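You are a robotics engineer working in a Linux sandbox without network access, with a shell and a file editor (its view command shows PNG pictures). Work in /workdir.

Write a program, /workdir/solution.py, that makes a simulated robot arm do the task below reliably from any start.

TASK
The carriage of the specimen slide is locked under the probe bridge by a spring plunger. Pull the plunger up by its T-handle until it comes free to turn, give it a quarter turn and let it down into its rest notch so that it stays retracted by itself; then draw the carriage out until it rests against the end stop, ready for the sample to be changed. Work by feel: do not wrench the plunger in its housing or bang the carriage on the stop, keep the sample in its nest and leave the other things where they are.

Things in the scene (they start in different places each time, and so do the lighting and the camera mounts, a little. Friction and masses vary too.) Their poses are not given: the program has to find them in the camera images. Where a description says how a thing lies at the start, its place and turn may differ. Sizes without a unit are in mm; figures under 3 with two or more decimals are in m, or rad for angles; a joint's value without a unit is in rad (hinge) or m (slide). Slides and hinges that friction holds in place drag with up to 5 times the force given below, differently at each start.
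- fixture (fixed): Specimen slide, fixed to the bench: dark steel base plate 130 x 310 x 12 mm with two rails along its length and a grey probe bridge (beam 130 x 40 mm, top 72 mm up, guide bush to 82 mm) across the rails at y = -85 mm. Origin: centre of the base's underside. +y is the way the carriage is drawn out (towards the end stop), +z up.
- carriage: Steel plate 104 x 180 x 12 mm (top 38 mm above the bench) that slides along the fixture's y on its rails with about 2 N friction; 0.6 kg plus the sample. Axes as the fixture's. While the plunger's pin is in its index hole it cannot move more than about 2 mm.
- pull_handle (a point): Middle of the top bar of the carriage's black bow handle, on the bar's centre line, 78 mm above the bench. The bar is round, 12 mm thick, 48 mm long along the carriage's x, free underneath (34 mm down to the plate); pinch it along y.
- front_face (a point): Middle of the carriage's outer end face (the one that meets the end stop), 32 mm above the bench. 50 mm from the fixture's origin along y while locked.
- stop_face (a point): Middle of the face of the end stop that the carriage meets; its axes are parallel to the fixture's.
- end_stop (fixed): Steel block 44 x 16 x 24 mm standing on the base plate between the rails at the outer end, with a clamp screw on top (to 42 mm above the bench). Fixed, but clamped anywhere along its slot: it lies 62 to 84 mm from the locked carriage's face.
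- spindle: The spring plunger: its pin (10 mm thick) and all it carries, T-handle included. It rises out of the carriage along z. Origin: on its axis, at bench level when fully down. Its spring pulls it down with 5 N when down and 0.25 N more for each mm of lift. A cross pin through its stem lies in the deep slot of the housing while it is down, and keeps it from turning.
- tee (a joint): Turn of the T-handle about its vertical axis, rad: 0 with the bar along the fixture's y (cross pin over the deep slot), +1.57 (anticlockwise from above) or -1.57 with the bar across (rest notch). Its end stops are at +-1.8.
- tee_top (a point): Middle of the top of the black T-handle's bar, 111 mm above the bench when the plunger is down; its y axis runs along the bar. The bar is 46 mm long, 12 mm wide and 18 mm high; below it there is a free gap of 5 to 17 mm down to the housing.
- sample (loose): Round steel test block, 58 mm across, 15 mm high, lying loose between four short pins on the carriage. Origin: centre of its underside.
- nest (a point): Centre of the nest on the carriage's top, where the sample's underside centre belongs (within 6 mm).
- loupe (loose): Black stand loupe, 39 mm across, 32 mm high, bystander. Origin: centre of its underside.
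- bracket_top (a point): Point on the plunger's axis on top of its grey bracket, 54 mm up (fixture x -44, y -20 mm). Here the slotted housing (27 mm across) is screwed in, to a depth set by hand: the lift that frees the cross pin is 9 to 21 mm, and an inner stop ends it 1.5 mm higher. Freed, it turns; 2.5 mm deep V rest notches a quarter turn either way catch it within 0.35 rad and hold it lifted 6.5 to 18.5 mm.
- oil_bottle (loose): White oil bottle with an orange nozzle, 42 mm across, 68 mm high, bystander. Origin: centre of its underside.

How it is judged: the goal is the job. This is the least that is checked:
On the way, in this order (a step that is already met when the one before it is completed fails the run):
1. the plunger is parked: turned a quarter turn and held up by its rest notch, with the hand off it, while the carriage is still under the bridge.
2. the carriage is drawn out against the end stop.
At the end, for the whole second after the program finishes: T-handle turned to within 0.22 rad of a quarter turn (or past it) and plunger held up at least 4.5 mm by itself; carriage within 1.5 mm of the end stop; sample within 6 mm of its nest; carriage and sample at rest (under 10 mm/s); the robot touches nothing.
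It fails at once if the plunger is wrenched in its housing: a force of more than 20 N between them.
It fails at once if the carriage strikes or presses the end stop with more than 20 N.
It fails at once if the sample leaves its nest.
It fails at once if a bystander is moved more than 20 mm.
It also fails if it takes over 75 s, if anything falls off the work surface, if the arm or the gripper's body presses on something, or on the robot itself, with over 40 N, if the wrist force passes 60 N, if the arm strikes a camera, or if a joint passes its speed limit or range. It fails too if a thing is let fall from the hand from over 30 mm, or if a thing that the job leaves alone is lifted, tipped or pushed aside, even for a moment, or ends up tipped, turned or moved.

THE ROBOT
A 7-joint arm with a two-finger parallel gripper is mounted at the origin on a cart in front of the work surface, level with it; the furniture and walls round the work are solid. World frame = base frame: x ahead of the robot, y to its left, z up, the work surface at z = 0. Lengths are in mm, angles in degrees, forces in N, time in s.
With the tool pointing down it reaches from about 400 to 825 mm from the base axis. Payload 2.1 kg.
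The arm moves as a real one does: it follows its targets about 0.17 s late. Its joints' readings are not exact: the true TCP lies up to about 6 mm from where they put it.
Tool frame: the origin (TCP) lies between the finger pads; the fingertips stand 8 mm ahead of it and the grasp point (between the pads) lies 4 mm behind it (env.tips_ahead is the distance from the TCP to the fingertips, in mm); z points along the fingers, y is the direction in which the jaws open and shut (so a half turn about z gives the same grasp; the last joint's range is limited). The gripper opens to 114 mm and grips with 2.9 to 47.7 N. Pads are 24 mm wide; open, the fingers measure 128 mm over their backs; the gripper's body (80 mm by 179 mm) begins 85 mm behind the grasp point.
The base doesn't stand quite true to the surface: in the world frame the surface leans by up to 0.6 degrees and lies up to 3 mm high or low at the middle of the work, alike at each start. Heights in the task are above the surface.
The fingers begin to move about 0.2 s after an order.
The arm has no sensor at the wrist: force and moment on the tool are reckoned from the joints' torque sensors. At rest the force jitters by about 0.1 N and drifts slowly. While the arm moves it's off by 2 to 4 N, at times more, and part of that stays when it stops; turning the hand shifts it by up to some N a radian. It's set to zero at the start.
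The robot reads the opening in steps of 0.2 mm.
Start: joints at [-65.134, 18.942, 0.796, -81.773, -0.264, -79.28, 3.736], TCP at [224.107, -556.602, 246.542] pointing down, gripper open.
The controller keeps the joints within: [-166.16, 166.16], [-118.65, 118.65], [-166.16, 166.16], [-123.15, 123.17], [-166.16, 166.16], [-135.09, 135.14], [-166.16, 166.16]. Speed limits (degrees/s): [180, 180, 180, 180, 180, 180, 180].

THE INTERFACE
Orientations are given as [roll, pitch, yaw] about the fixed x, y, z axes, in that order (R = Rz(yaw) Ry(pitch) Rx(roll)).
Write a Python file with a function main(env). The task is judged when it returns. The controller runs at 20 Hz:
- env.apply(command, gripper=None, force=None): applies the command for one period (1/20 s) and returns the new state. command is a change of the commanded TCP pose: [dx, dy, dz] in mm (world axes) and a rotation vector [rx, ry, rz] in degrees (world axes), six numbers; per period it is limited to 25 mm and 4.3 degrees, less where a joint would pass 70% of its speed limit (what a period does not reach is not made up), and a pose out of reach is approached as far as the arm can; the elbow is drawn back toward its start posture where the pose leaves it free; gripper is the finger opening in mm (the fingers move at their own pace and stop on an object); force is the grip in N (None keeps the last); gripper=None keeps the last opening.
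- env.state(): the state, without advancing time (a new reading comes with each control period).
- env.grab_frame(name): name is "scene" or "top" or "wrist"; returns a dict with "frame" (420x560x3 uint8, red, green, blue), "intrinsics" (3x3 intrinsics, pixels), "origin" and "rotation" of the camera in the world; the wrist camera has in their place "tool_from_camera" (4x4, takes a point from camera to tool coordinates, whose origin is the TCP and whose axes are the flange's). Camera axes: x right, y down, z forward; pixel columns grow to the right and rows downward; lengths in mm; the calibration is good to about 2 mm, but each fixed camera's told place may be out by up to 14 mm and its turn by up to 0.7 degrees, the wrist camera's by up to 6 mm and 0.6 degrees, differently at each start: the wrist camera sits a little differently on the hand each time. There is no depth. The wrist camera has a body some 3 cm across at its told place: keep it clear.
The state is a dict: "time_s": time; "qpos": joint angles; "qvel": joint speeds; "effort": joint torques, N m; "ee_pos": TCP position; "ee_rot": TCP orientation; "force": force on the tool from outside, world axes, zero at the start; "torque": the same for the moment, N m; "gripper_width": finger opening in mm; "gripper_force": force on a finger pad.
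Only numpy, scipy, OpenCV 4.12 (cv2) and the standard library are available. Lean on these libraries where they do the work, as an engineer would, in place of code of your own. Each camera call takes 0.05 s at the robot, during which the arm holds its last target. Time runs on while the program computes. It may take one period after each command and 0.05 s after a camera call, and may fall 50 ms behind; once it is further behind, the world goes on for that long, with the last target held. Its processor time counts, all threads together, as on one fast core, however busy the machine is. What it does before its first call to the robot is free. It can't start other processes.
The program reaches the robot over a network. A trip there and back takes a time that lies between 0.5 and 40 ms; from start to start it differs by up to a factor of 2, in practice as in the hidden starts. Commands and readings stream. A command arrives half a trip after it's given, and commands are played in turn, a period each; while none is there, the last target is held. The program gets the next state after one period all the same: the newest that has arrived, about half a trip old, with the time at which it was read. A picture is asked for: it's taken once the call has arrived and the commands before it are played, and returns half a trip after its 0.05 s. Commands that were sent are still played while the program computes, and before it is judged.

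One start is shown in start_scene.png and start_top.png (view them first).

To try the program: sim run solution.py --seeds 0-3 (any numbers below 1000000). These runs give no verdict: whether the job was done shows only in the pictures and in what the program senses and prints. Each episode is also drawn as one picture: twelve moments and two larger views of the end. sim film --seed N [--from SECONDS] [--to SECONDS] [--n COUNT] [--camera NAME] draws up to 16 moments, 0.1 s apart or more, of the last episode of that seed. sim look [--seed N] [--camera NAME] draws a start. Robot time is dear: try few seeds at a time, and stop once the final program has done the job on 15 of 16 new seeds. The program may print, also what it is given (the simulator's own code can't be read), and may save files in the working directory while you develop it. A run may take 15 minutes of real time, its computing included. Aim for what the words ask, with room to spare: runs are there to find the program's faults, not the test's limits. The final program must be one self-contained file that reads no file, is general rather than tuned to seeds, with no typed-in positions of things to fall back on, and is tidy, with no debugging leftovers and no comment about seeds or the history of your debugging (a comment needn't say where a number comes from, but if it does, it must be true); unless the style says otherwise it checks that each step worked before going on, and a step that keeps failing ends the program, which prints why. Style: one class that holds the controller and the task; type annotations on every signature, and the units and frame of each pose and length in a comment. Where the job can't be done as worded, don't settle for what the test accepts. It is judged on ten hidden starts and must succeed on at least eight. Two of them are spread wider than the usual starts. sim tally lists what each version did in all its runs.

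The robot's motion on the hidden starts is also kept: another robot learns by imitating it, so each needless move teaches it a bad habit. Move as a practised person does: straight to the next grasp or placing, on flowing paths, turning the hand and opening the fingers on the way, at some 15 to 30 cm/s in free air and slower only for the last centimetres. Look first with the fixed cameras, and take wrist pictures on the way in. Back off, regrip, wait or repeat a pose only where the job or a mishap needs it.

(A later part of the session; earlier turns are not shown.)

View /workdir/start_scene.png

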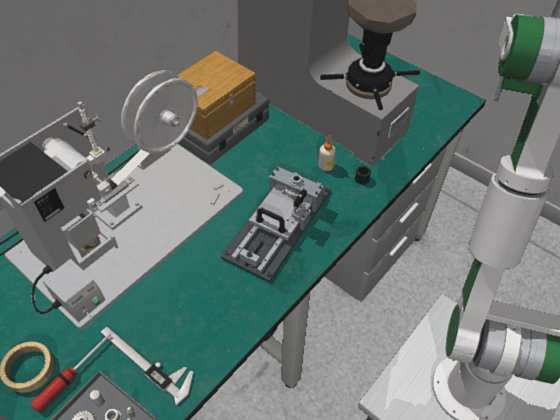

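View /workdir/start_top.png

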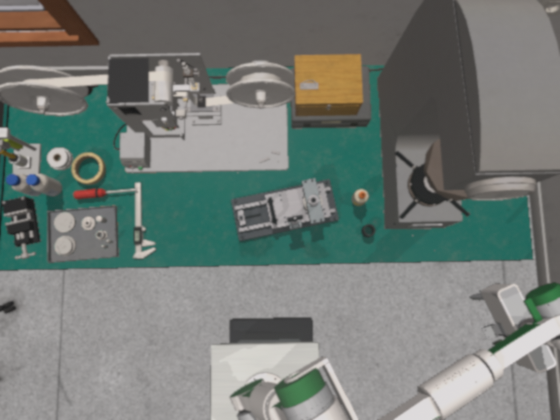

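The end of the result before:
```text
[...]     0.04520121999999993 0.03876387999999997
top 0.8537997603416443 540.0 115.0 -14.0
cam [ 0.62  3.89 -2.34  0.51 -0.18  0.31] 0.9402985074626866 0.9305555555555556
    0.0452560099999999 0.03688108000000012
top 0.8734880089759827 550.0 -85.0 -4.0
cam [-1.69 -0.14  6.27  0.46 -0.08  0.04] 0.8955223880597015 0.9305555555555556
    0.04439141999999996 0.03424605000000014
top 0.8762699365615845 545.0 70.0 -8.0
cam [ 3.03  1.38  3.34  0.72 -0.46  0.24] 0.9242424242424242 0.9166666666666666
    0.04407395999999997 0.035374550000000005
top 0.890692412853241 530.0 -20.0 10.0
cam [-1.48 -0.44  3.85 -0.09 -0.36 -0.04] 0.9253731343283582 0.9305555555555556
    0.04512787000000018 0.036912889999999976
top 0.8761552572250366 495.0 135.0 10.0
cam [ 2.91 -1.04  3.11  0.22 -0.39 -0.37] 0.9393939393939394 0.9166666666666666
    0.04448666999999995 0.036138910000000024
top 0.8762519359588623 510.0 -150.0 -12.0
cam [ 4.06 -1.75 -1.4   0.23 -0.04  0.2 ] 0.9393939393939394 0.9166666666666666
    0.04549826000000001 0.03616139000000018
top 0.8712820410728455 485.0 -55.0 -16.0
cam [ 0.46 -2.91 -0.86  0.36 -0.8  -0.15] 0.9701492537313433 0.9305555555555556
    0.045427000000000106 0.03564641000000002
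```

```bash
cd /workdir; cat solution.py dev/wrap.py > dev/t.py; sim run dev/t.py --seeds 0; cat > dev/show.py <<'E'
import pickle,sys,numpy as np,glob,os
from scipy.spatial.transform import Rotation as Ro
np.set_printoptions(precision=1,suppress=True,linewidth=200,floatmode='fixed',sign=' ')
fn=sys.argv[1] if sys.argv[1]!='-' else max(glob.glob('/workdir/dev/log_*'),key=os.path.getmtime)
log=pickle.load(open(fn,'rb')); t0,t1,st=float(sys.argv[2]),float(sys.argv[3]),int(sys.argv[4])
c=np.r_[log[0][1]['ee_pos'],log[0][1]['ee_rot'][2]]; i=0
f=lambda a,p=1:' '.join(f'{x:6.{p}f}' for x in a)
for l in log:
    if l[0]=='grab' and t0<l[3]['time_s']<t1: print('grab',round(l[3]['time_s'],3),f(l[3]['ee_pos']))
    if l[0]!='apply': continue
    s=l[1]; c=c+l[2][[0,1,2,5]]; i+=1; m=np.r_[s['ee_pos'],s['ee_rot'][2]]
    if t0<s['time_s']<t1 and i%st==0: print(f"{s['time_s']:5.2f} |",f(m),'|',f(c-m),'|',f(s['force']),'|',f(s['torque'][2:],2),'|',f([s['gripper_width'],s['gripper_force']]))
E
python3 dev/show.py - 2.5 30 1
```

```text
seed 0: ran (25.43 s)
  peaks (forces smoothed over 0.04 s; joint_speed as a share of its limit): {'wrist_N': 30.36, 'joint_speed': 0.35}
  printed:
    top 0.8766093850135803 540.0 40.0 -16.0
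    cam [-2.05 -2.57  3.31  0.36  0.11  0.22] 0.9701492537313433 0.9305555555555556
    fit 3.05 [ 489.6   32.9  222.  -105.9] [533.76  33.82  -0.34  -0.29  -0.21 -17.69] [485.54  28.81 110.6  -17.69] [1 1 1 1 1 1 1 0 1 1 1 1] [0.5 0.3 0.3 0.  0.2 0.1 0.4 0.4 0.1 0.6 0.6]
    fit 3.92 [ 484.4   27.7  142.3 -107.9] [533.63  34.14  -1.61  -0.34  -0.35 -17.41] [485.22  29.05 109.24 -17.41] [1 1 1 1 1 1 1 0 1 1 1 1] [0.1 0.  2.3 0.  0.4 0.2 0.4 0.5 0.  1.1 1.1]
    fit 5.14 [ 482.9   27.8  103.6 -107.6] [533.38  33.85  -1.38  -0.35  -0.34 -17.57] [484.97  28.91 109.48 -17.57] [1 1 1 1 1 1 1 0 1 0 1 1] [0.1 0.2 0.1 0.4 1.  0.3 0.9 1.  1.  0.9]
    fit 5.86 [ 486.2   30.1  105.2 -107.5] [533.52  34.    -1.19  -0.43  -0.31 -17.58] [485.22  29.2  109.71 -17.58] [1 1 1 1 1 1 1 0 1 0 1 1] [0.1 0.1 0.5 0.5 1.3 0.1 0.5 0.6 1.5 1.5]
    fit 14.32 [486.1  30.  130.6 -17.5] [533.37  34.8    0.91  -0.03  -0.17 -17.48] [485.09  29.09 111.79 -17.48] [1 1 1 1 1 1 1 1 1 1 1] [0.2 0.3 0.  0.4 0.1 0.2 0.2 0.1 0.  1.4 1.4]
    /workdir/dev/log_3565_13955.pkl
seed 0 drawn, picture: /workdir/pics/film_15_0.png
1 run
 2.53 |  459.2  -32.3  226.5 -102.5 |   22.9   42.8   -4.7   -2.1 |    2.7   -2.8    0.2 |  -0.05 |   40.0    0.0
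 2.58 |  465.0  -19.2  226.1 -103.1 |   20.5   37.4   -4.5   -1.9 |    5.0   -2.3   -0.5 |   0.00 |   40.0    0.0
 2.63 |  470.7   -6.4  225.6 -103.6 |   17.5   30.5   -4.3   -1.8 |    4.9   -3.3   -0.6 |  -0.03 |   40.0    0.0
 2.68 |  476.5    4.6  225.2 -104.0 |   13.6   23.6   -4.0   -1.7 |    5.0   -2.7   -1.2 |  -0.07 |   40.0    0.0
 2.73 |  479.9   12.4  224.9 -104.6 |   11.4   18.5   -3.9   -1.3 |    4.3   -3.4   -1.2 |  -0.06 |   40.0    0.0
 2.78 |  482.8   19.2  224.6 -105.1 |    9.1   13.1   -3.6   -0.9 |    4.5   -2.4   -1.3 |  -0.02 |   40.0    0.0
 2.83 |  485.2   24.9  224.4 -105.4 |    7.0    7.9   -3.9   -0.6 |    4.7   -3.0   -0.3 |  -0.05 |   40.0    0.0
 2.88 |  486.8   29.3  224.2 -105.5 |    5.4    3.6   -4.8   -0.5 |    4.9   -2.7   -0.5 |  -0.02 |   40.0    0.0
 2.93 |  488.1   31.5  224.0 -105.7 |    4.1    1.4   -6.6   -0.3 |    5.5   -2.4   -0.4 |   0.01 |   40.0    0.0
grab 3.0  489.1   32.7  223.0
 3.05 |  489.6   32.9  222.0 -105.9 |    2.6   -0.0   -7.7   -0.1 |    5.8   -2.5   -0.8 |   0.03 |   40.0    0.0
 3.10 |  490.0   32.9  221.0 -106.0 |    2.2    0.0  -11.1   -0.0 |    5.7   -2.3   -0.4 |   0.03 |   40.0    0.0
 3.15 |  490.2   32.6  219.9 -106.1 |    1.8    0.2  -15.6    0.0 |    5.3   -3.2   -0.9 |  -0.01 |   40.0    0.0
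 3.20 |  490.4   32.1  218.3 -106.1 |    1.2    0.5  -20.9   -0.0 |    4.1   -3.1    0.7 |   0.01 |   40.0    0.0
 3.25 |  491.7   31.5  214.7 -106.3 |   -0.8    0.6  -25.3   -0.1 |    5.0   -2.9    1.5 |   0.00 |   40.0    0.0
 3.30 |  492.6   30.9  209.4 -106.4 |   -2.6    0.7  -28.6   -0.2 |    4.2   -2.3   -0.1 |  -0.00 |   40.0    0.0
 3.35 |  492.7   30.0  202.8 -106.6 |   -3.9    0.9  -30.7   -0.3 |    4.5   -3.3    0.9 |  -0.02 |   40.0    0.0
 3.40 |  492.0   29.2  195.3 -106.8 |   -4.2    1.1  -31.6   -0.3 |    3.8   -2.3    0.7 |   0.00 |   40.0    0.0
 3.45 |  490.7   28.3  187.4 -107.0 |   -4.0    1.4  -31.2   -0.3 |    4.2   -2.3    1.4 |   0.01 |   40.0    0.0
 3.50 |  489.3   27.6  179.3 -107.3 |   -3.2    1.7  -29.4   -0.3 |    4.7   -1.8    0.3 |   0.04 |   40.0    0.0
 3.55 |  487.5   27.1  171.5 -107.5 |   -1.9    2.0  -26.4   -0.2 |    4.4   -2.3   -0.5 |   0.02 |   40.0    0.0
 3.60 |  485.7   26.5  164.2 -107.7 |   -0.2    2.5  -22.5    0.0 |    4.0   -3.5   -0.9 |  -0.01 |   40.0    0.0
 3.65 |  485.1   26.1  157.8 -107.9 |    0.3    2.9  -18.1    0.2 |    4.7   -2.6   -0.7 |   0.03 |   40.0    0.0
 3.70 |  484.8   26.2  152.6 -107.9 |    0.7    2.8  -14.0    0.2 |    4.8   -2.6   -0.4 |   0.03 |   40.0    0.0
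 3.75 |  484.5   26.5  148.5 -108.0 |    1.0    2.5  -10.4    0.3 |    4.6   -2.3   -1.4 |   0.02 |   40.0    0.0
 3.80 |  484.4   26.9  145.6 -107.9 |    1.1    2.0   -7.5    0.2 |    4.7   -3.4    0.1 |  -0.02 |   40.0    0.0
grab 3.867  484.4   27.4  143.3
 3.92 |  484.4   27.7  142.3 -107.9 |    1.1    1.3   -4.2    0.2 |    4.6   -2.9    0.0 |   0.01 |   40.0    0.0
 3.97 |  484.5   27.9  141.8 -107.8 |    1.0    1.0   -3.7    0.2 |    4.2   -3.0    0.2 |  -0.01 |   40.0    0.0
 4.02 |  484.5   28.2  141.5 -107.8 |    1.0    0.8   -3.8    0.1 |    4.0   -2.4    0.5 |   0.00 |   40.0    0.0
 4.07 |  484.4   28.4  141.1 -107.8 |    1.1    0.6   -4.5    0.1 |    4.2   -2.2    0.8 |   0.01 |   40.0    0.0
 4.12 |  484.3   28.6  140.7 -107.8 |    1.2    0.4   -5.9    0.1 |    4.6   -2.8    0.4 |   0.01 |   40.0    0.0
 4.17 |  484.4   28.7  140.2 -107.8 |    1.1    0.3   -8.0    0.1 |    4.3   -2.2    0.4 |   0.03 |   40.0    0.0
 4.22 |  484.7   28.8  139.2 -107.7 |    0.7    0.2  -10.7    0.1 |    5.4   -2.2    0.7 |   0.05 |   40.0    0.0
 4.27 |  484.7   28.9  137.5 -107.7 |    0.7    0.1  -13.1    0.1 |    5.5   -3.0    0.2 |   0.02 |   40.0    0.0
 4.32 |  484.7   29.0  135.1 -107.7 |    0.7    0.0  -15.1    0.1 |    4.7   -2.3   -0.5 |   0.02 |   40.0    0.0
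 4.37 |  484.6   29.1  131.9 -107.7 |    0.7   -0.1  -16.5    0.1 |    3.9   -3.2   -0.9 |  -0.03 |   40.0    0.0
 4.42 |  484.5   29.2  128.2 -107.6 |    0.8   -0.2  -16.9    0.1 |    4.4   -2.2   -0.4 |   0.01 |   40.0    0.0
 4.47 |  484.4   29.4  124.1 -107.6 |    0.9   -0.4  -16.4    0.1 |    5.3   -3.0    0.7 |   0.01 |   40.0    0.0
 4.52 |  484.3   29.7  120.0 -107.5 |    1.0   -0.7  -15.0    0.1 |    4.5   -3.3    0.8 |  -0.02 |   40.0    0.0
 4.57 |  484.2   30.2  116.0 -107.4 |    1.1   -1.2  -12.9    0.0 |    5.0   -3.0    0.1 |   0.01 |   40.0    0.0
 4.62 |  484.1   30.8  112.6 -107.4 |    1.1   -1.8  -10.4   -0.1 |    3.5   -2.9    0.2 |  -0.03 |   40.0    0.0
 4.67 |  484.1   31.6  109.8 -107.2 |    1.1   -2.6   -8.0   -0.2 |    4.0   -2.4   -0.8 |  -0.01 |   40.0    0.0
 4.72 |  484.0   31.9  107.7 -107.2 |    1.2   -2.9   -6.0   -0.2 |    4.6   -2.5    0.7 |   0.01 |   40.0    0.0
 4.77 |  484.0   31.9  106.3 -107.1 |    1.2   -2.9   -4.6   -0.3 |    4.5   -2.9   -0.2 |   0.00 |   40.0    0.0
 4.82 |  484.1   31.4  105.5 -107.2 |    1.1   -2.3   -3.8   -0.3 |    4.6   -2.7   -0.2 |  -0.00 |   40.0    0.0
 4.87 |  484.2   30.6  105.0 -107.2 |    1.1   -1.6   -3.3   -0.2 |    4.4   -3.0   -0.1 |  -0.01 |   40.0    0.0
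 4.92 |  484.0   30.0  104.7 -107.3 |    1.2   -1.0   -2.9   -0.1 |    4.9   -2.2   -0.2 |   0.03 |   40.0    0.0
 4.97 |  483.8   29.4  104.4 -107.4 |    1.4   -0.3   -2.6   -0.0 |    4.4   -2.2   -0.6 |   0.01 |   40.0    0.0
 5.02 |  483.6   28.8  104.1 -107.5 |    1.7    0.2   -2.4    0.0 |    4.2   -2.2   -0.7 |   0.01 |   40.0    0.0
grab 5.092  483.2   28.1  103.8
 5.14 |  482.9   27.8  103.6 -107.6 |    2.3    1.2   -1.8    0.1 |    4.5   -2.8   -0.6 |   0.01 |   40.0    0.0
 5.19 |  482.7   28.0  103.5 -107.5 |    2.6    1.1   -1.6    0.1 |    4.2   -3.1    0.2 |  -0.02 |   40.0    0.0
 5.24 |  482.5   28.1  103.3 -107.5 |    3.8    1.4   -1.1    0.1 |    4.4   -2.9   -0.0 |   0.01 |   40.0    0.0
 5.29 |  482.6   28.3  103.3 -107.5 |    4.5    1.7   -0.7    0.1 |    4.3   -3.0    0.1 |  -0.00 |   40.0    0.0
 5.34 |  483.4   28.6  103.6 -107.5 |    3.9    1.5   -1.0    0.1 |    4.1   -2.6   -0.6 |   0.00 |   40.0    0.0
 5.39 |  484.4   29.1  104.1 -107.5 |    2.9    1.0   -1.4    0.1 |    4.5   -2.6   -0.2 |   0.01 |   40.0    0.0
 5.44 |  485.0   29.5  104.4 -107.5 |    2.3    0.6   -1.8    0.1 |    4.1   -3.5   -0.1 |  -0.04 |   40.0    0.0
 5.49 |  485.5   29.7  104.7 -107.5 |    1.9    0.4   -2.0    0.1 |    4.5   -3.4   -0.4 |  -0.03 |   40.0    0.0
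 5.54 |  485.7   29.9  104.8 -107.5 |    1.6    0.2   -2.2    0.1 |    4.5   -3.6   -0.9 |  -0.03 |   40.0    0.0
 5.59 |  485.9   30.0  105.0 -107.5 |    1.4    0.1   -2.3    0.0 |    3.9   -3.4   -0.8 |  -0.03 |   40.0    0.0
 5.64 |  486.0   30.0  105.0 -107.5 |    1.3    0.1   -2.4    0.0 |    4.1   -3.3   -0.9 |  -0.03 |   40.0    0.0
 5.69 |  486.1   30.0  105.1 -107.5 |    1.3    0.1   -2.5    0.0 |    4.1   -3.6   -0.8 |  -0.04 |   40.0    0.0
 5.74 |  486.1   30.1  105.2 -107.5 |    1.2    0.0   -2.5    0.0 |    4.5   -3.4   -0.7 |  -0.03 |   40.0    0.0
grab 5.808  486.1   30.1  105.2
 5.86 |  486.2   30.1  105.2 -107.5 |    1.1    0.0   -2.6    0.0 |    4.4   -3.1   -0.8 |  -0.02 |   40.0    0.0
 5.91 |  486.2   30.1  105.2 -107.5 |    1.1    0.0   -2.6    0.0 |    4.3   -3.2   -0.9 |  -0.03 |   40.0    0.0
 5.96 |  486.2   30.1  105.2 -107.5 |    1.1    0.0   -2.6    0.0 |    4.2   -3.3   -1.1 |  -0.04 |   40.0    0.0
 6.01 |  486.2   30.1  105.3 -107.5 |    1.1    0.0   -2.6    0.0 |    4.3   -3.3   -0.9 |  -0.02 |   40.0    0.0
 6.06 |  486.2   30.1  105.3 -107.5 |    1.1    0.0   -2.6    0.1 |    4.4   -3.3   -0.9 |  -0.02 |   40.0    0.0
 6.11 |  486.2   30.1  105.3 -107.5 |    1.1    0.0   -2.6    0.0 |    4.3   -3.3   -0.8 |  -0.02 |   38.6    0.0
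 6.16 |  486.2   30.1  105.3 -107.5 |    1.1    0.0   -2.6    0.1 |    4.4   -3.2   -1.0 |  -0.02 |   33.7    0.0
 6.21 |  486.2   30.0  105.3 -107.5 |    1.1    0.0   -2.6    0.1 |    4.4   -3.3   -1.1 |  -0.02 |   27.5    0.0
 6.26 |  486.2   30.0  105.3 -107.5 |    1.1    0.1   -2.6    0.1 |    4.4   -3.2   -1.0 |  -0.02 |   21.0    0.0
 6.31 |  486.2   30.0  105.3 -107.5 |    1.1    0.0   -2.6    0.1 |    4.3   -3.2   -1.1 |  -0.02 |   14.3    0.0
 6.36 |  486.0   30.1  105.3 -107.5 |    1.3   -0.1   -2.6    0.1 |    5.2   -3.3   -1.3 |  -0.00 |   11.8   20.0
 6.41 |  485.9   30.2  105.3 -107.5 |    1.4   -0.1   -2.6    0.0 |    4.5   -3.2   -0.0 |  -0.01 |   11.8   20.0
 6.46 |  485.9   30.2  105.3 -107.5 |    1.4   -0.1   -2.6    0.1 |    4.6   -3.2   -0.5 |   0.00 |   11.8   20.0
 6.51 |  485.9   30.2  105.3 -107.5 |    1.4   -0.1   -2.6    0.0 |    4.2   -3.1    0.0 |  -0.00 |   11.8   20.0
 6.56 |  485.9   30.2  105.3 -107.5 |    1.4   -0.1   -2.6    0.0 |    4.5   -3.2   -0.3 |  -0.01 |   11.8   20.0
 6.61 |  485.9   30.2  105.3 -107.5 |    1.4   -0.1   -2.6    0.0 |    4.5   -2.8   -0.2 |   0.00 |   11.8   20.0
 6.66 |  485.9   30.2  105.3 -107.5 |    1.4   -0.1   -2.6    0.0 |    4.3   -2.8    0.0 |  -0.01 |   11.8   20.0
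 6.71 |  485.9   30.2  105.3 -107.5 |    1.4   -0.1   -2.6    0.0 |    4.2   -2.8   -0.2 |   0.00 |   11.8   20.0
 6.76 |  485.9   30.2  105.3 -107.5 |    1.4   -0.1   -2.6    0.0 |    4.3   -2.8    0.1 |  -0.00 |   11.8   20.0
 6.81 |  485.9   30.2  105.3 -107.5 |    1.4   -0.1   -2.6    0.0 |    4.3   -3.0   -0.1 |  -0.01 |   11.8   20.0
 6.86 |  485.9   30.2  105.3 -107.5 |    1.4   -0.1   -2.6    0.0 |    3.9   -2.8   -0.0 |  -0.00 |   11.8   20.0
 6.91 |  485.9   30.2  105.3 -107.5 |    1.4   -0.1   -2.1    0.0 |    3.9   -2.7    0.1 |  -0.00 |   11.8   20.0
 6.96 |  485.9   30.2  105.3 -107.5 |    1.4   -0.1   -1.6    0.0 |    4.0   -2.7   -0.3 |  -0.01 |   11.8   20.0
 7.01 |  485.9   30.2  105.3 -107.5 |    1.4   -0.1   -1.2    0.0 |    4.1   -2.9   -1.1 |  -0.01 |   11.8   20.0
 7.06 |  485.9   30.2  105.3 -107.5 |    1.4   -0.1   -0.7    0.0 |    4.2   -2.8   -2.5 |  -0.01 |   11.8   20.0
 7.11 |  485.8   30.2  105.4 -107.5 |    1.5   -0.1   -0.2    0.0 |    4.3   -2.6   -4.3 |  -0.00 |   11.8   20.0
 7.16 |  485.8   30.2  105.4 -107.5 |    1.5   -0.1    0.3    0.1 |    4.8   -2.7   -5.8 |   0.00 |   11.8   20.0
 7.21 |  485.8   30.1  105.5 -107.5 |    1.5   -0.1    0.7    0.1 |    4.7   -2.7   -7.1 |   0.01 |   11.8   20.0
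 7.26 |  485.8   30.1  105.8 -107.5 |    1.5   -0.1    0.8    0.1 |    4.9   -2.6   -7.4 |   0.03 |   11.8   20.0
 7.31 |  485.8   30.1  106.3 -107.5 |    1.5   -0.1    0.9    0.1 |    5.3   -3.1   -7.8 |  -0.01 |   11.8   20.0
 7.36 |  485.9   30.2  106.7 -107.5 |    1.4   -0.1    0.9    0.1 |    4.9   -3.1   -7.9 |  -0.01 |   11.8   20.0
 7.41 |  485.9   30.2  107.2 -107.5 |    1.4   -0.1    1.0    0.1 |    4.9   -3.2   -7.9 |  -0.01 |   11.8   20.0
 7.46 |  485.9   30.2  107.6 -107.5 |    1.4   -0.1    1.0    0.1 |    5.1   -3.4   -8.3 |  -0.01 |   11.8   20.0
 7.51 |  486.0   30.2  108.0 -107.5 |    1.4   -0.1    1.1    0.1 |    5.4   -2.7   -8.4 |   0.02 |   11.8   20.0
 7.56 |  486.0   30.2  108.4 -107.5 |    1.3   -0.1    1.2    0.1 |    5.7   -2.6   -8.4 |   0.03 |   11.8   20.0
 7.61 |  486.0   30.2  109.0 -107.5 |    1.4   -0.1    1.1    0.1 |    5.6   -2.4   -8.8 |   0.04 |   11.8   20.0
 7.66 |  486.0   30.2  109.8 -107.5 |    1.4   -0.1    0.9    0.1 |    5.9   -2.2   -9.0 |   0.05 |   11.8   20.0
 7.71 |  485.9   30.2  110.5 -107.5 |    1.4   -0.1    0.6    0.1 |    5.6   -2.0   -9.4 |   0.05 |   11.8   20.0
 7.76 |  485.9   30.2  111.3 -107.5 |    1.4   -0.1    0.4    0.1 |    5.9   -1.8   -9.6 |   0.06 |   11.8   20.0
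 7.81 |  485.9   30.2  112.0 -107.5 |    1.4   -0.1    0.2    0.1 |    5.8   -2.0   -9.9 |   0.06 |   11.8   20.0
 7.86 |  485.9   30.2  112.7 -107.5 |    1.4   -0.1   -0.0    0.0 |    5.9   -2.3   -9.3 |   0.05 |   11.8   20.0
 7.91 |  485.9   30.2  113.3 -107.5 |    1.4   -0.1   -0.1    0.0 |    5.9   -2.0   -9.7 |   0.06 |   11.8   20.0
 7.96 |  485.9   30.2  113.9 -107.5 |    1.4   -0.1   -0.3    0.0 |    5.2   -2.4   -9.9 |   0.03 |   11.8   20.0
 8.01 |  485.9   30.2  114.5 -107.5 |    1.4   -0.1   -0.4    0.0 |    5.3   -2.3   -9.7 |   0.03 |   11.8   20.0
 8.06 |  485.9   30.2  115.1 -107.5 |    1.4   -0.1   -0.4    0.0 |    5.8   -2.1  -10.1 |   0.05 |   11.8   20.0
 8.11 |  485.9   30.2  115.6 -107.5 |    1.4   -0.1   -0.5    0.0 |    5.8   -1.9  -10.1 |   0.06 |   11.8   20.0
 8.16 |  485.9   30.2  116.0 -107.5 |    1.4   -0.1   -0.3    0.0 |    5.7   -2.0  -11.4 |   0.05 |   11.8   20.0
 8.21 |  485.8   30.2  116.0 -107.5 |    1.5   -0.1    0.1    0.1 |    5.3   -2.2  -13.1 |   0.04 |   11.8   20.0
 8.26 |  485.8   30.2  116.1 -107.5 |    1.5   -0.1    0.6    0.0 |    6.3   -2.5  -15.4 |   0.02 |   11.8   20.0
 8.31 |  485.7   30.2  116.1 -107.5 |    1.6   -0.1   -1.0    0.1 |    6.6   -2.6  -17.5 |   0.03 |   11.8   20.0
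 8.36 |  485.5   30.2  116.1 -107.5 |    1.8   -0.1   -1.0    0.1 |    7.1   -2.8  -19.2 |   0.02 |   11.8   20.0
 8.41 |  485.5   30.2  116.2 -107.5 |    1.8   -0.1   -1.0    0.1 |    7.2   -2.5  -20.3 |   0.02 |   11.8   20.0
 8.46 |  485.4   30.2  116.2 -107.5 |    1.9   -0.1   -1.0    0.1 |    7.6   -2.4  -21.4 |   0.01 |   11.8   20.0
 8.51 |  485.4   30.2  116.2 -107.5 |    1.9   -0.1   -1.1    0.1 |    7.9   -2.4  -22.8 |   0.02 |   11.8   20.0
 8.56 |  485.3   30.2  116.2 -107.5 |    2.0   -0.1   -1.1    0.1 |    8.2   -2.2  -23.8 |   0.03 |   11.8   20.0
 8.61 |  485.3   30.2  116.3 -107.5 |    2.0   -0.1   -1.1    0.1 |    8.2   -2.5  -25.1 |   0.03 |   11.8   20.0
 8.66 |  485.2   30.2  116.3 -107.5 |    2.1   -0.1   -1.2    0.0 |    8.1   -2.5  -26.7 |   0.02 |   11.8   20.0
 8.71 |  485.2   30.1  116.3 -107.5 |    2.1   -0.1   -1.2    0.0 |    8.4   -2.6  -27.5 |   0.02 |   11.8   20.0
 8.76 |  485.1   30.1  116.3 -107.5 |    2.2   -0.1   -1.2    0.0 |    8.7   -2.3  -27.6 |   0.03 |   11.8   20.0
< truncated lines 138-312 >
...  -2.9    0.6 |   0.27 |   11.6   20.0
17.60 |  545.3   71.5   77.5  -17.4 |    5.4   12.9   -2.5    0.1 |   -8.8   -3.7   -0.3 |   0.30 |   11.6   20.0
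17.65 |  545.5   72.1   77.5  -17.4 |    6.3   16.0   -2.5    0.1 |  -10.1   -3.9   -0.1 |   0.30 |   11.6   20.0
17.70 |  545.8   73.0   77.5  -17.4 |    7.3   19.1   -2.5    0.1 |  -11.5   -4.1    1.7 |   0.31 |   11.6   20.0
17.75 |  546.8   76.2   77.5  -17.5 |    7.6   20.1   -2.4    0.2 |  -12.2   -3.7    2.8 |   0.35 |   11.6   20.0
17.80 |  548.4   81.3   77.5  -17.5 |    7.3   19.0   -2.4    0.1 |  -11.1   -3.5    2.9 |   0.30 |   11.6   20.0
17.85 |  550.1   87.0   77.4  -17.4 |    6.9   17.3   -2.4    0.1 |  -10.3   -2.9    1.2 |   0.29 |   11.6   20.0
17.90 |  551.8   92.5   77.4  -17.4 |    6.3   15.5   -2.4    0.1 |   -9.4   -3.5    0.7 |   0.26 |   11.6   20.0
17.95 |  553.4   97.6   77.4  -17.4 |    5.8   13.7   -2.4    0.1 |   -9.2   -4.1    2.4 |   0.24 |   11.6   20.0
18.00 |  554.9  102.6   77.4  -17.4 |    5.2   11.6   -2.4    0.1 |   -9.1   -3.5    1.9 |   0.26 |   11.6   20.0
18.05 |  556.3  107.2   77.4  -17.4 |    4.5    9.4   -2.3    0.1 |   -8.0   -3.6    1.4 |   0.25 |   11.6   20.0
18.10 |  557.5  111.3   77.4  -17.4 |    3.8    7.0   -2.3    0.1 |   -8.4   -4.3    0.7 |   0.25 |   11.6   20.0
18.15 |  558.6  114.7   77.4  -17.4 |    3.2    4.9   -2.3    0.0 |   -7.5   -3.2   -0.6 |   0.22 |   11.6   20.0
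18.20 |  559.2  116.8   77.4  -17.3 |    3.0    4.2   -2.3    0.0 |   -8.7   -4.2   -1.1 |   0.25 |   11.6   20.0
18.25 |  559.7  118.2   77.3  -17.4 |    2.9    3.8   -2.3    0.0 |   -9.3   -4.6   -0.6 |   0.26 |   11.6   20.0
18.30 |  560.1  119.5   77.4  -17.4 |    2.7    3.2   -2.3    0.0 |   -7.7   -4.8   -0.3 |   0.20 |   11.6   20.0
18.35 |  560.5  120.8   77.3  -17.4 |    2.5    2.5   -2.3    0.0 |   -8.6   -5.1   -0.9 |   0.21 |   11.6   20.0
18.40 |  560.8  121.9   77.3  -17.4 |    2.3    2.0   -2.3    0.0 |   -8.3   -4.9   -0.5 |   0.21 |   11.6   20.0
18.45 |  561.1  122.7   77.3  -17.4 |    2.2    1.7   -2.3    0.0 |   -8.6   -4.9    0.1 |   0.22 |   11.6   20.0
18.50 |  561.3  123.4   77.3  -17.4 |    2.2    1.6   -2.3    0.0 |   -8.5   -4.8    0.2 |   0.21 |   11.6   20.0
18.55 |  561.5  124.1   77.3  -17.4 |    2.2    1.5   -2.3    0.0 |   -8.3   -4.3    0.2 |   0.21 |   11.6   20.0
18.60 |  561.7  124.8   77.3  -17.4 |    2.2    1.4   -2.3    0.0 |   -8.4   -4.5   -0.2 |   0.19 |   11.6   20.0
18.65 |  561.9  125.4   77.3  -17.3 |    2.1    1.3   -2.3    0.0 |   -8.7   -3.8   -0.9 |   0.24 |   11.6   20.0
18.70 |  562.1  126.0   77.3  -17.3 |    2.1    1.3   -2.3    0.0 |   -8.7   -4.1   -1.2 |   0.23 |   11.6   20.0
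18.75 |  562.3  126.6   77.3  -17.3 |    2.1    1.2   -2.3    0.0 |   -9.2   -4.0   -1.6 |   0.26 |   11.6   20.0
18.80 |  562.4  127.2   77.3  -17.4 |    2.1    1.3   -2.3    0.0 |   -9.0   -3.7   -1.7 |   0.25 |   11.6   20.0
18.85 |  562.6  127.7   77.3  -17.4 |    2.2    1.3   -2.3    0.0 |   -8.7   -4.2   -1.6 |   0.24 |   11.6   20.0
18.90 |  562.8  128.2   77.3  -17.4 |    2.2    1.4   -2.3    0.0 |   -8.1   -4.5   -1.9 |   0.20 |   11.6   20.0
18.95 |  562.9  128.7   77.3  -17.4 |    2.2    1.4   -2.3    0.1 |   -8.0   -4.7   -2.1 |   0.21 |   11.6   20.0
19.00 |  563.1  129.3   77.3  -17.4 |    2.2    1.4   -2.3    0.1 |   -8.4   -5.0   -2.0 |   0.21 |   11.6   20.0
19.05 |  563.3  129.9   77.3  -17.4 |    2.2    1.4   -2.3    0.1 |   -7.5   -4.9   -2.2 |   0.19 |   11.6   20.0
19.10 |  563.5  130.5   77.3  -17.4 |    2.2    1.4   -2.3    0.1 |   -7.7   -4.3   -1.9 |   0.22 |   11.6   20.0
19.15 |  563.6  131.1   77.3  -17.4 |    2.2    1.4   -2.3    0.1 |   -7.6   -4.2   -2.3 |   0.23 |   11.6   20.0
19.20 |  563.8  131.7   77.3  -17.4 |    2.2    1.4   -2.3    0.1 |   -8.3   -3.7   -2.3 |   0.27 |   11.6   20.0
19.25 |  564.0  132.3   77.3  -17.4 |    2.2    1.3   -2.3    0.1 |   -8.1   -3.4   -2.3 |   0.26 |   11.6   20.0
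19.30 |  564.2  132.8   77.3  -17.4 |    2.2    1.3   -2.3    0.1 |   -8.7   -3.6   -2.9 |   0.28 |   11.6   20.0
19.35 |  564.4  133.4   77.3  -17.4 |    2.2    1.3   -2.3    0.1 |   -9.0   -4.0   -3.4 |   0.29 |   11.6   20.0
19.40 |  564.5  134.0   77.3  -17.4 |    2.2    1.3   -2.3    0.1 |   -9.2   -4.3   -3.5 |   0.27 |   11.6   20.0
19.45 |  564.7  134.4   77.3  -17.4 |    2.2    1.5   -2.3    0.1 |   -8.9   -3.9   -3.2 |   0.26 |   11.6   20.0
19.50 |  564.8  134.9   77.3  -17.4 |    2.3    1.6   -2.3    0.1 |   -8.8   -3.6   -3.2 |   0.26 |   11.6   20.0
19.55 |  565.0  135.4   77.3  -17.4 |    2.3    1.6   -2.3    0.1 |   -8.5   -3.3   -3.0 |   0.26 |   11.6   20.0
19.60 |  565.2  136.0   77.3  -17.4 |    2.3    1.6   -2.3    0.1 |   -8.2   -2.9   -2.8 |   0.25 |   11.6   20.0
19.65 |  565.3  136.5   77.3  -17.4 |    2.3    1.7   -2.3    0.1 |   -8.6   -2.7   -2.2 |   0.27 |   11.6   20.0
19.70 |  565.5  137.0   77.3  -17.4 |    2.3    1.7   -2.3    0.1 |   -8.8   -3.2   -2.5 |   0.26 |   11.6   20.0
19.75 |  565.7  137.6   77.3  -17.4 |    2.3    1.7   -2.3    0.1 |   -9.1   -3.0   -2.5 |   0.26 |   11.6   20.0
19.80 |  565.8  138.2   77.3  -17.4 |    2.3    1.7   -2.3    0.1 |   -9.0   -3.0   -2.4 |   0.25 |   11.6   20.0
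19.85 |  566.0  138.7   77.3  -17.4 |    2.3    1.8   -2.3    0.1 |   -9.5   -3.4   -2.9 |   0.26 |   11.6   20.0
19.90 |  566.2  139.3   77.3  -17.4 |    2.3    1.8   -2.3    0.1 |   -9.5   -3.2   -2.9 |   0.26 |   11.6   20.0
19.95 |  566.4  139.8   77.3  -17.4 |    2.4    1.8   -2.3    0.1 |   -9.9   -3.4   -2.7 |   0.26 |   11.6   20.0
20.00 |  566.5  140.4   77.3  -17.4 |    2.4    1.8   -2.3    0.1 |   -9.7   -2.9   -2.6 |   0.27 |   11.6   20.0
20.05 |  566.7  140.9   77.3  -17.4 |    2.4    1.8   -2.3    0.1 |  -10.0   -2.7   -2.9 |   0.27 |   11.6   20.0
20.10 |  566.9  141.5   77.3  -17.4 |    2.4    1.9   -2.3    0.1 |  -10.0   -2.6   -2.8 |   0.27 |   11.6   20.0
20.15 |  567.0  142.0   77.3  -17.4 |    2.4    1.9   -2.3    0.1 |   -9.8   -2.6   -2.9 |   0.26 |   11.6   20.0
20.20 |  567.2  142.6   77.3  -17.4 |    2.4    1.9   -2.3    0.1 |   -9.9   -2.7   -3.1 |   0.26 |   11.6   20.0
20.25 |  567.4  143.2   77.3  -17.4 |    2.4    1.9   -2.3    0.1 |  -10.3   -2.9   -3.7 |   0.26 |   11.6   20.0
20.30 |  567.6  143.7   77.3  -17.4 |    2.4    1.9   -2.3    0.1 |  -10.5   -3.0   -3.4 |   0.26 |   11.6   20.0
20.35 |  567.7  144.3   77.3  -17.4 |    2.4    1.9   -2.3    0.1 |  -10.6   -3.5   -3.6 |   0.25 |   11.6   20.0
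20.40 |  567.9  144.8   77.3  -17.4 |    2.4    1.9   -2.3    0.1 |  -10.7   -3.7   -3.5 |   0.24 |   11.6   20.0
20.45 |  568.1  145.4   77.3  -17.4 |    2.4    2.0   -2.3    0.1 |  -10.2   -3.6   -4.1 |   0.22 |   11.6   20.0
20.50 |  568.3  145.9   77.3  -17.4 |    2.4    2.0   -2.3    0.1 |   -9.9   -3.5   -4.2 |   0.20 |   11.6   20.0
20.55 |  568.4  146.5   77.3  -17.4 |    2.5    2.0   -2.3    0.1 |  -10.0   -3.7   -4.3 |   0.19 |   11.6   20.0
20.60 |  568.6  147.1   77.3  -17.4 |    2.4    2.0   -2.3    0.1 |  -10.1   -3.2   -3.9 |   0.21 |   11.6   20.0
20.65 |  568.8  147.6   77.3  -17.4 |    2.5    2.0   -2.3    0.1 |  -10.1   -3.2   -4.4 |   0.20 |   11.6   20.0
20.70 |  569.0  148.2   77.3  -17.4 |    2.5    2.0   -2.3    0.1 |  -10.4   -2.9   -4.6 |   0.21 |   11.6   20.0
20.75 |  569.1  148.8   77.3  -17.4 |    2.4    2.0   -2.3    0.1 |  -10.8   -2.9   -3.7 |   0.22 |   11.6   20.0
20.80 |  569.2  148.9   77.3  -17.4 |    2.6    2.5   -2.3    0.0 |  -11.3   -3.8   -3.6 |   0.23 |   11.6   20.0
20.85 |  569.2  148.9   77.3  -17.4 |    2.8    3.0   -2.3    0.1 |  -12.3   -3.7   -2.8 |   0.24 |   11.6   20.0
20.90 |  569.2  148.9   77.3  -17.4 |    2.9    3.6   -2.3    0.1 |  -12.7   -4.9   -2.9 |   0.24 |   11.6   20.0
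20.95 |  569.2  148.9   77.3  -17.4 |    3.1    4.2   -2.3    0.1 |  -13.1   -4.9   -2.6 |   0.26 |   11.6   20.0
21.00 |  569.2  148.9   77.3  -17.4 |    3.3    4.7   -2.3    0.1 |  -13.7   -5.1   -2.2 |   0.25 |   11.6   20.0
21.05 |  569.2  148.9   77.3  -17.4 |    3.5    5.3   -2.3    0.1 |  -14.0   -5.2   -2.0 |   0.26 |   11.6   20.0
21.10 |  569.2  148.9   77.3  -17.4 |    3.6    5.9   -2.3    0.1 |  -14.4   -5.1   -1.7 |   0.26 |   11.6   20.0
21.15 |  569.2  148.9   77.3  -17.4 |    3.8    6.4   -2.3    0.1 |  -14.6   -5.2   -1.6 |   0.25 |   11.6   20.0
21.20 |  569.2  148.9   77.3  -17.4 |    4.0    7.0   -2.3    0.1 |  -15.2   -5.1   -1.2 |   0.26 |   11.6   20.0
21.25 |  569.2  148.9   77.3  -17.4 |    4.2    7.6   -2.3    0.1 |  -15.4   -5.4   -1.0 |   0.26 |   11.6   20.0
21.30 |  569.2  148.9   77.3  -17.4 |    4.3    8.1   -2.3    0.1 |  -15.9   -5.0   -0.8 |   0.27 |   11.6   20.0
21.35 |  569.2  148.9   77.3  -17.4 |    4.5    8.7   -2.3    0.1 |  -16.2   -5.9   -0.3 |   0.26 |   11.6   20.0
21.40 |  569.2  148.9   77.3  -17.4 |    4.7    9.3   -2.2    0.1 |  -16.2   -6.3    0.2 |   0.25 |   11.6   20.0
21.45 |  569.2  148.9   77.3  -17.4 |    4.9    9.8   -2.3    0.1 |  -16.5   -6.6    0.2 |   0.27 |   11.6   20.0
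21.50 |  569.2  148.9   77.3  -17.4 |    5.1   10.4   -2.2    0.1 |  -17.0   -6.8    0.3 |   0.26 |   11.6   20.0
21.55 |  569.2  148.9   77.3  -17.4 |    5.2   11.0   -2.2    0.1 |  -17.6   -6.8    0.5 |   0.25 |   11.6   20.0
21.60 |  569.3  148.9   77.3  -17.4 |    5.4   11.6   -2.2    0.1 |  -17.5   -7.4    0.7 |   0.24 |   11.6   20.0
21.65 |  569.3  148.9   77.3  -17.4 |    5.6   12.1   -2.2    0.1 |  -18.1   -7.3    0.8 |   0.24 |   11.6   20.0
21.70 |  569.3  148.9   77.3  -17.4 |    5.8   12.7   -2.2    0.1 |  -18.7   -7.7    0.8 |   0.24 |   11.6   20.0
21.75 |  569.3  148.9   77.3  -17.5 |    5.9   13.3   -2.2    0.1 |  -18.8   -7.1    1.1 |   0.24 |   11.6   20.0
21.80 |  569.3  148.9   77.2  -17.5 |    6.1   13.8   -2.2    0.2 |  -18.8   -7.8    1.9 |   0.22 |   11.6   20.0
21.85 |  569.3  149.0   77.2  -17.5 |    6.3   14.4   -2.2    0.2 |  -19.1   -8.3    1.9 |   0.23 |   11.6   20.0
21.90 |  569.3  148.9   77.2  -17.5 |    6.4   15.0   -2.2    0.2 |  -19.5   -8.7    2.5 |   0.22 |   11.6   20.0
21.95 |  569.3  149.0   77.2  -17.5 |    6.6   15.5   -2.2    0.2 |  -20.0   -9.2    2.4 |   0.23 |   11.6   20.0
22.00 |  569.3  149.0   77.2  -17.6 |    6.8   16.1   -2.2    0.2 |  -20.4   -9.4    2.9 |   0.22 |   11.6   20.0
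22.05 |  569.3  149.0   77.2  -17.6 |    7.0   16.7   -2.2    0.2 |  -20.8   -9.8    3.2 |   0.23 |   11.6   20.0
22.10 |  569.3  149.0   77.2  -17.6 |    7.1   17.2   -2.1    0.3 |  -21.0  -10.2    3.2 |   0.22 |   11.6   20.0
22.15 |  569.3  149.0   77.2  -17.6 |    7.3   17.8   -2.2    0.3 |  -21.4  -10.5    3.4 |   0.22 |   11.6   20.0
22.20 |  569.3  149.0   77.2  -17.6 |    6.7   15.9   -2.1    0.3 |  -21.4  -10.9    3.7 |   0.22 |   11.6   20.0
22.25 |  569.3  149.0   77.2  -17.6 |    6.7   15.9   -2.1    0.3 |  -21.8  -11.0    3.7 |   0.23 |   11.6   20.0
22.30 |  569.3  149.0   77.2  -17.6 |    6.7   15.9   -2.1    0.3 |  -21.8  -10.3    3.8 |   0.22 |   11.6   20.0
22.35 |  569.4  149.0   77.2  -17.6 |    6.7   15.9   -2.1    0.3 |  -21.8  -10.1    3.7 |   0.22 |   11.6   20.0
22.40 |  569.3  149.0   77.2  -17.6 |    6.7   15.9   -2.1    0.3 |  -21.8  -10.1    3.8 |   0.22 |   11.6   20.0
22.45 |  569.3  149.0   77.2  -17.6 |    6.7   15.9   -2.1    0.3 |  -21.7  -10.0    3.8 |   0.22 |   11.6   20.0
22.50 |  569.3  149.0   77.2  -17.6 |    6.7   15.9   -2.1    0.3 |  -21.7   -9.9    3.6 |   0.22 |   11.6   20.0
22.55 |  569.3  149.0   77.2  -17.6 |    6.7   15.9   -2.1    0.3 |  -21.8  -10.0    3.4 |   0.21 |   11.6   20.0
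22.60 |  569.4  149.0   77.2  -17.6 |    6.7   15.9   -2.1    0.3 |  -21.7   -9.8    3.5 |   0.22 |   11.6   20.0
22.65 |  569.3  149.0   77.2  -17.6 |    6.7   15.9   -2.1    0.3 |  -21.6  -10.1    3.5 |   0.22 |   11.6   20.0
22.70 |  569.3  149.0   77.2  -17.6 |    6.7   15.9   -2.1    0.3 |  -21.6   -9.9    3.1 |   0.21 |   11.6   20.0
22.75 |  569.3  149.0   77.2  -17.6 |    6.7   15.9   -2.1    0.3 |  -21.4   -9.9    3.1 |   0.22 |   11.6   20.0
22.80 |  569.3  149.0   77.2  -17.6 |    6.7   15.9   -2.2    0.3 |  -21.4   -9.9    3.1 |   0.22 |   11.6   20.0
22.85 |  569.3  149.0   77.2  -17.6 |    6.7   15.9   -2.2    0.3 |  -21.3   -9.8    3.0 |   0.22 |   11.6   20.0
22.90 |  569.3  149.0   77.2  -17.6 |    6.7   15.9   -2.1    0.3 |  -21.4  -10.0    3.0 |   0.21 |   11.6   20.0
22.95 |  569.4  149.0   77.2  -17.6 |    6.7   15.9   -2.2    0.3 |  -21.3   -9.9    3.0 |   0.22 |   11.6   20.0
23.00 |  569.3  149.0   77.2  -17.6 |    6.7   15.9   -2.2    0.3 |  -21.3  -10.0    2.9 |   0.21 |   11.6   20.0
23.05 |  570.0  149.5   77.1  -17.9 |    6.0   15.4   -2.0    0.5 |  -19.2   -9.2    0.1 |   0.20 |   13.3    5.2
23.10 |  571.6  151.4   77.1  -17.9 |    4.4   13.4   -2.1    0.6 |  -15.8   -6.9   -1.2 |   0.21 |   18.2    3.7
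23.15 |  573.5  154.0   77.3  -18.0 |    2.6   10.9   -2.3    0.7 |  -13.0   -5.5   -3.9 |   0.23 |   24.1    2.6
23.20 |  576.1  156.5   78.1  -18.0 |   -0.1    8.3   -3.1    0.6 |  -11.8   -2.9   -1.8 |   0.35 |   30.6    1.2
23.25 |  577.9  159.0   79.1  -17.8 |   -1.9    5.9   -4.1    0.5 |  -10.0   -3.9   -1.7 |   0.29 |   36.5    1.2
23.30 |  578.2  160.2   79.2  -17.4 |   -2.2    4.7   -4.2    0.1 |   -9.6   -3.9   -2.9 |   0.25 |   38.8    1.4
23.35 |  578.2  160.6   79.2  -17.3 |   -2.2    4.3   -4.2   -0.0 |   -8.7   -4.7   -2.5 |   0.26 |   39.6    1.7
23.40 |  578.4  160.7   79.3  -17.6 |   -2.3    4.2   -4.3    0.2 |   -8.6   -3.6   -2.1 |   0.28 |   39.8    0.8
23.45 |  578.4  160.7   79.4  -17.4 |   -2.3    4.1   -4.2    0.1 |   -9.0   -3.5   -1.8 |   0.27 |   40.0    0.8
23.50 |  578.3  160.8   79.4  -17.3 |   -2.2    4.1   -3.0   -0.1 |   -8.7   -5.1   -2.2 |   0.28 |   40.0    1.7
23.55 |  578.3  160.8   79.4  -17.2 |   -2.2    4.1    0.1   -0.1 |   -8.0   -5.5   -1.9 |   0.27 |   40.0    1.6
23.60 |  578.2  160.9   79.4  -17.1 |   -2.1    4.0    5.3   -0.2 |   -6.7   -6.4   -2.7 |   0.27 |   40.0    1.6
23.65 |  577.4  161.1   79.8  -17.2 |   -1.4    3.8   12.0   -0.1 |   -7.4   -7.0   -2.0 |   0.29 |   40.0    1.7
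23.70 |  575.9  161.6   81.1  -17.3 |    0.1    3.3   18.9   -0.1 |   -7.7   -6.0   -3.0 |   0.29 |   40.0    1.6
23.75 |  574.3  162.3   84.6  -17.3 |    1.7    2.6   23.6   -0.0 |   -8.7   -4.8   -4.2 |   0.29 |   40.0    1.2
23.80 |  574.3  167.1   90.8  -17.6 |    1.8   -2.2   24.5    0.2 |   -8.1   -1.7   -2.0 |   0.29 |   40.0    0.0
23.85 |  574.5  172.5   98.6  -17.2 |    1.5   -7.7   22.0   -0.1 |   -7.6   -1.4   -1.0 |   0.26 |   40.0    0.0
23.90 |  575.4  176.9  106.2  -16.9 |    0.7  -12.0   17.5   -0.4 |   -8.5    1.5   -1.8 |   0.32 |   40.0    0.0
23.95 |  575.6  175.7  113.3  -17.0 |    0.5  -10.8   11.6   -0.3 |   -8.3   -0.7   -1.5 |   0.33 |   40.0    0.0
24.00 |  575.3  173.5  118.7  -17.1 |    0.7   -8.6    6.3   -0.3 |   -8.2   -2.0   -1.2 |   0.28 |   40.0    0.0
grab 24.067  574.9  170.9  123.4
24.12 |  574.3  169.8  125.3  -17.2 |    1.8   -4.9   -0.3   -0.1 |   -7.2   -1.1   -0.6 |   0.27 |   40.0    0.0
```

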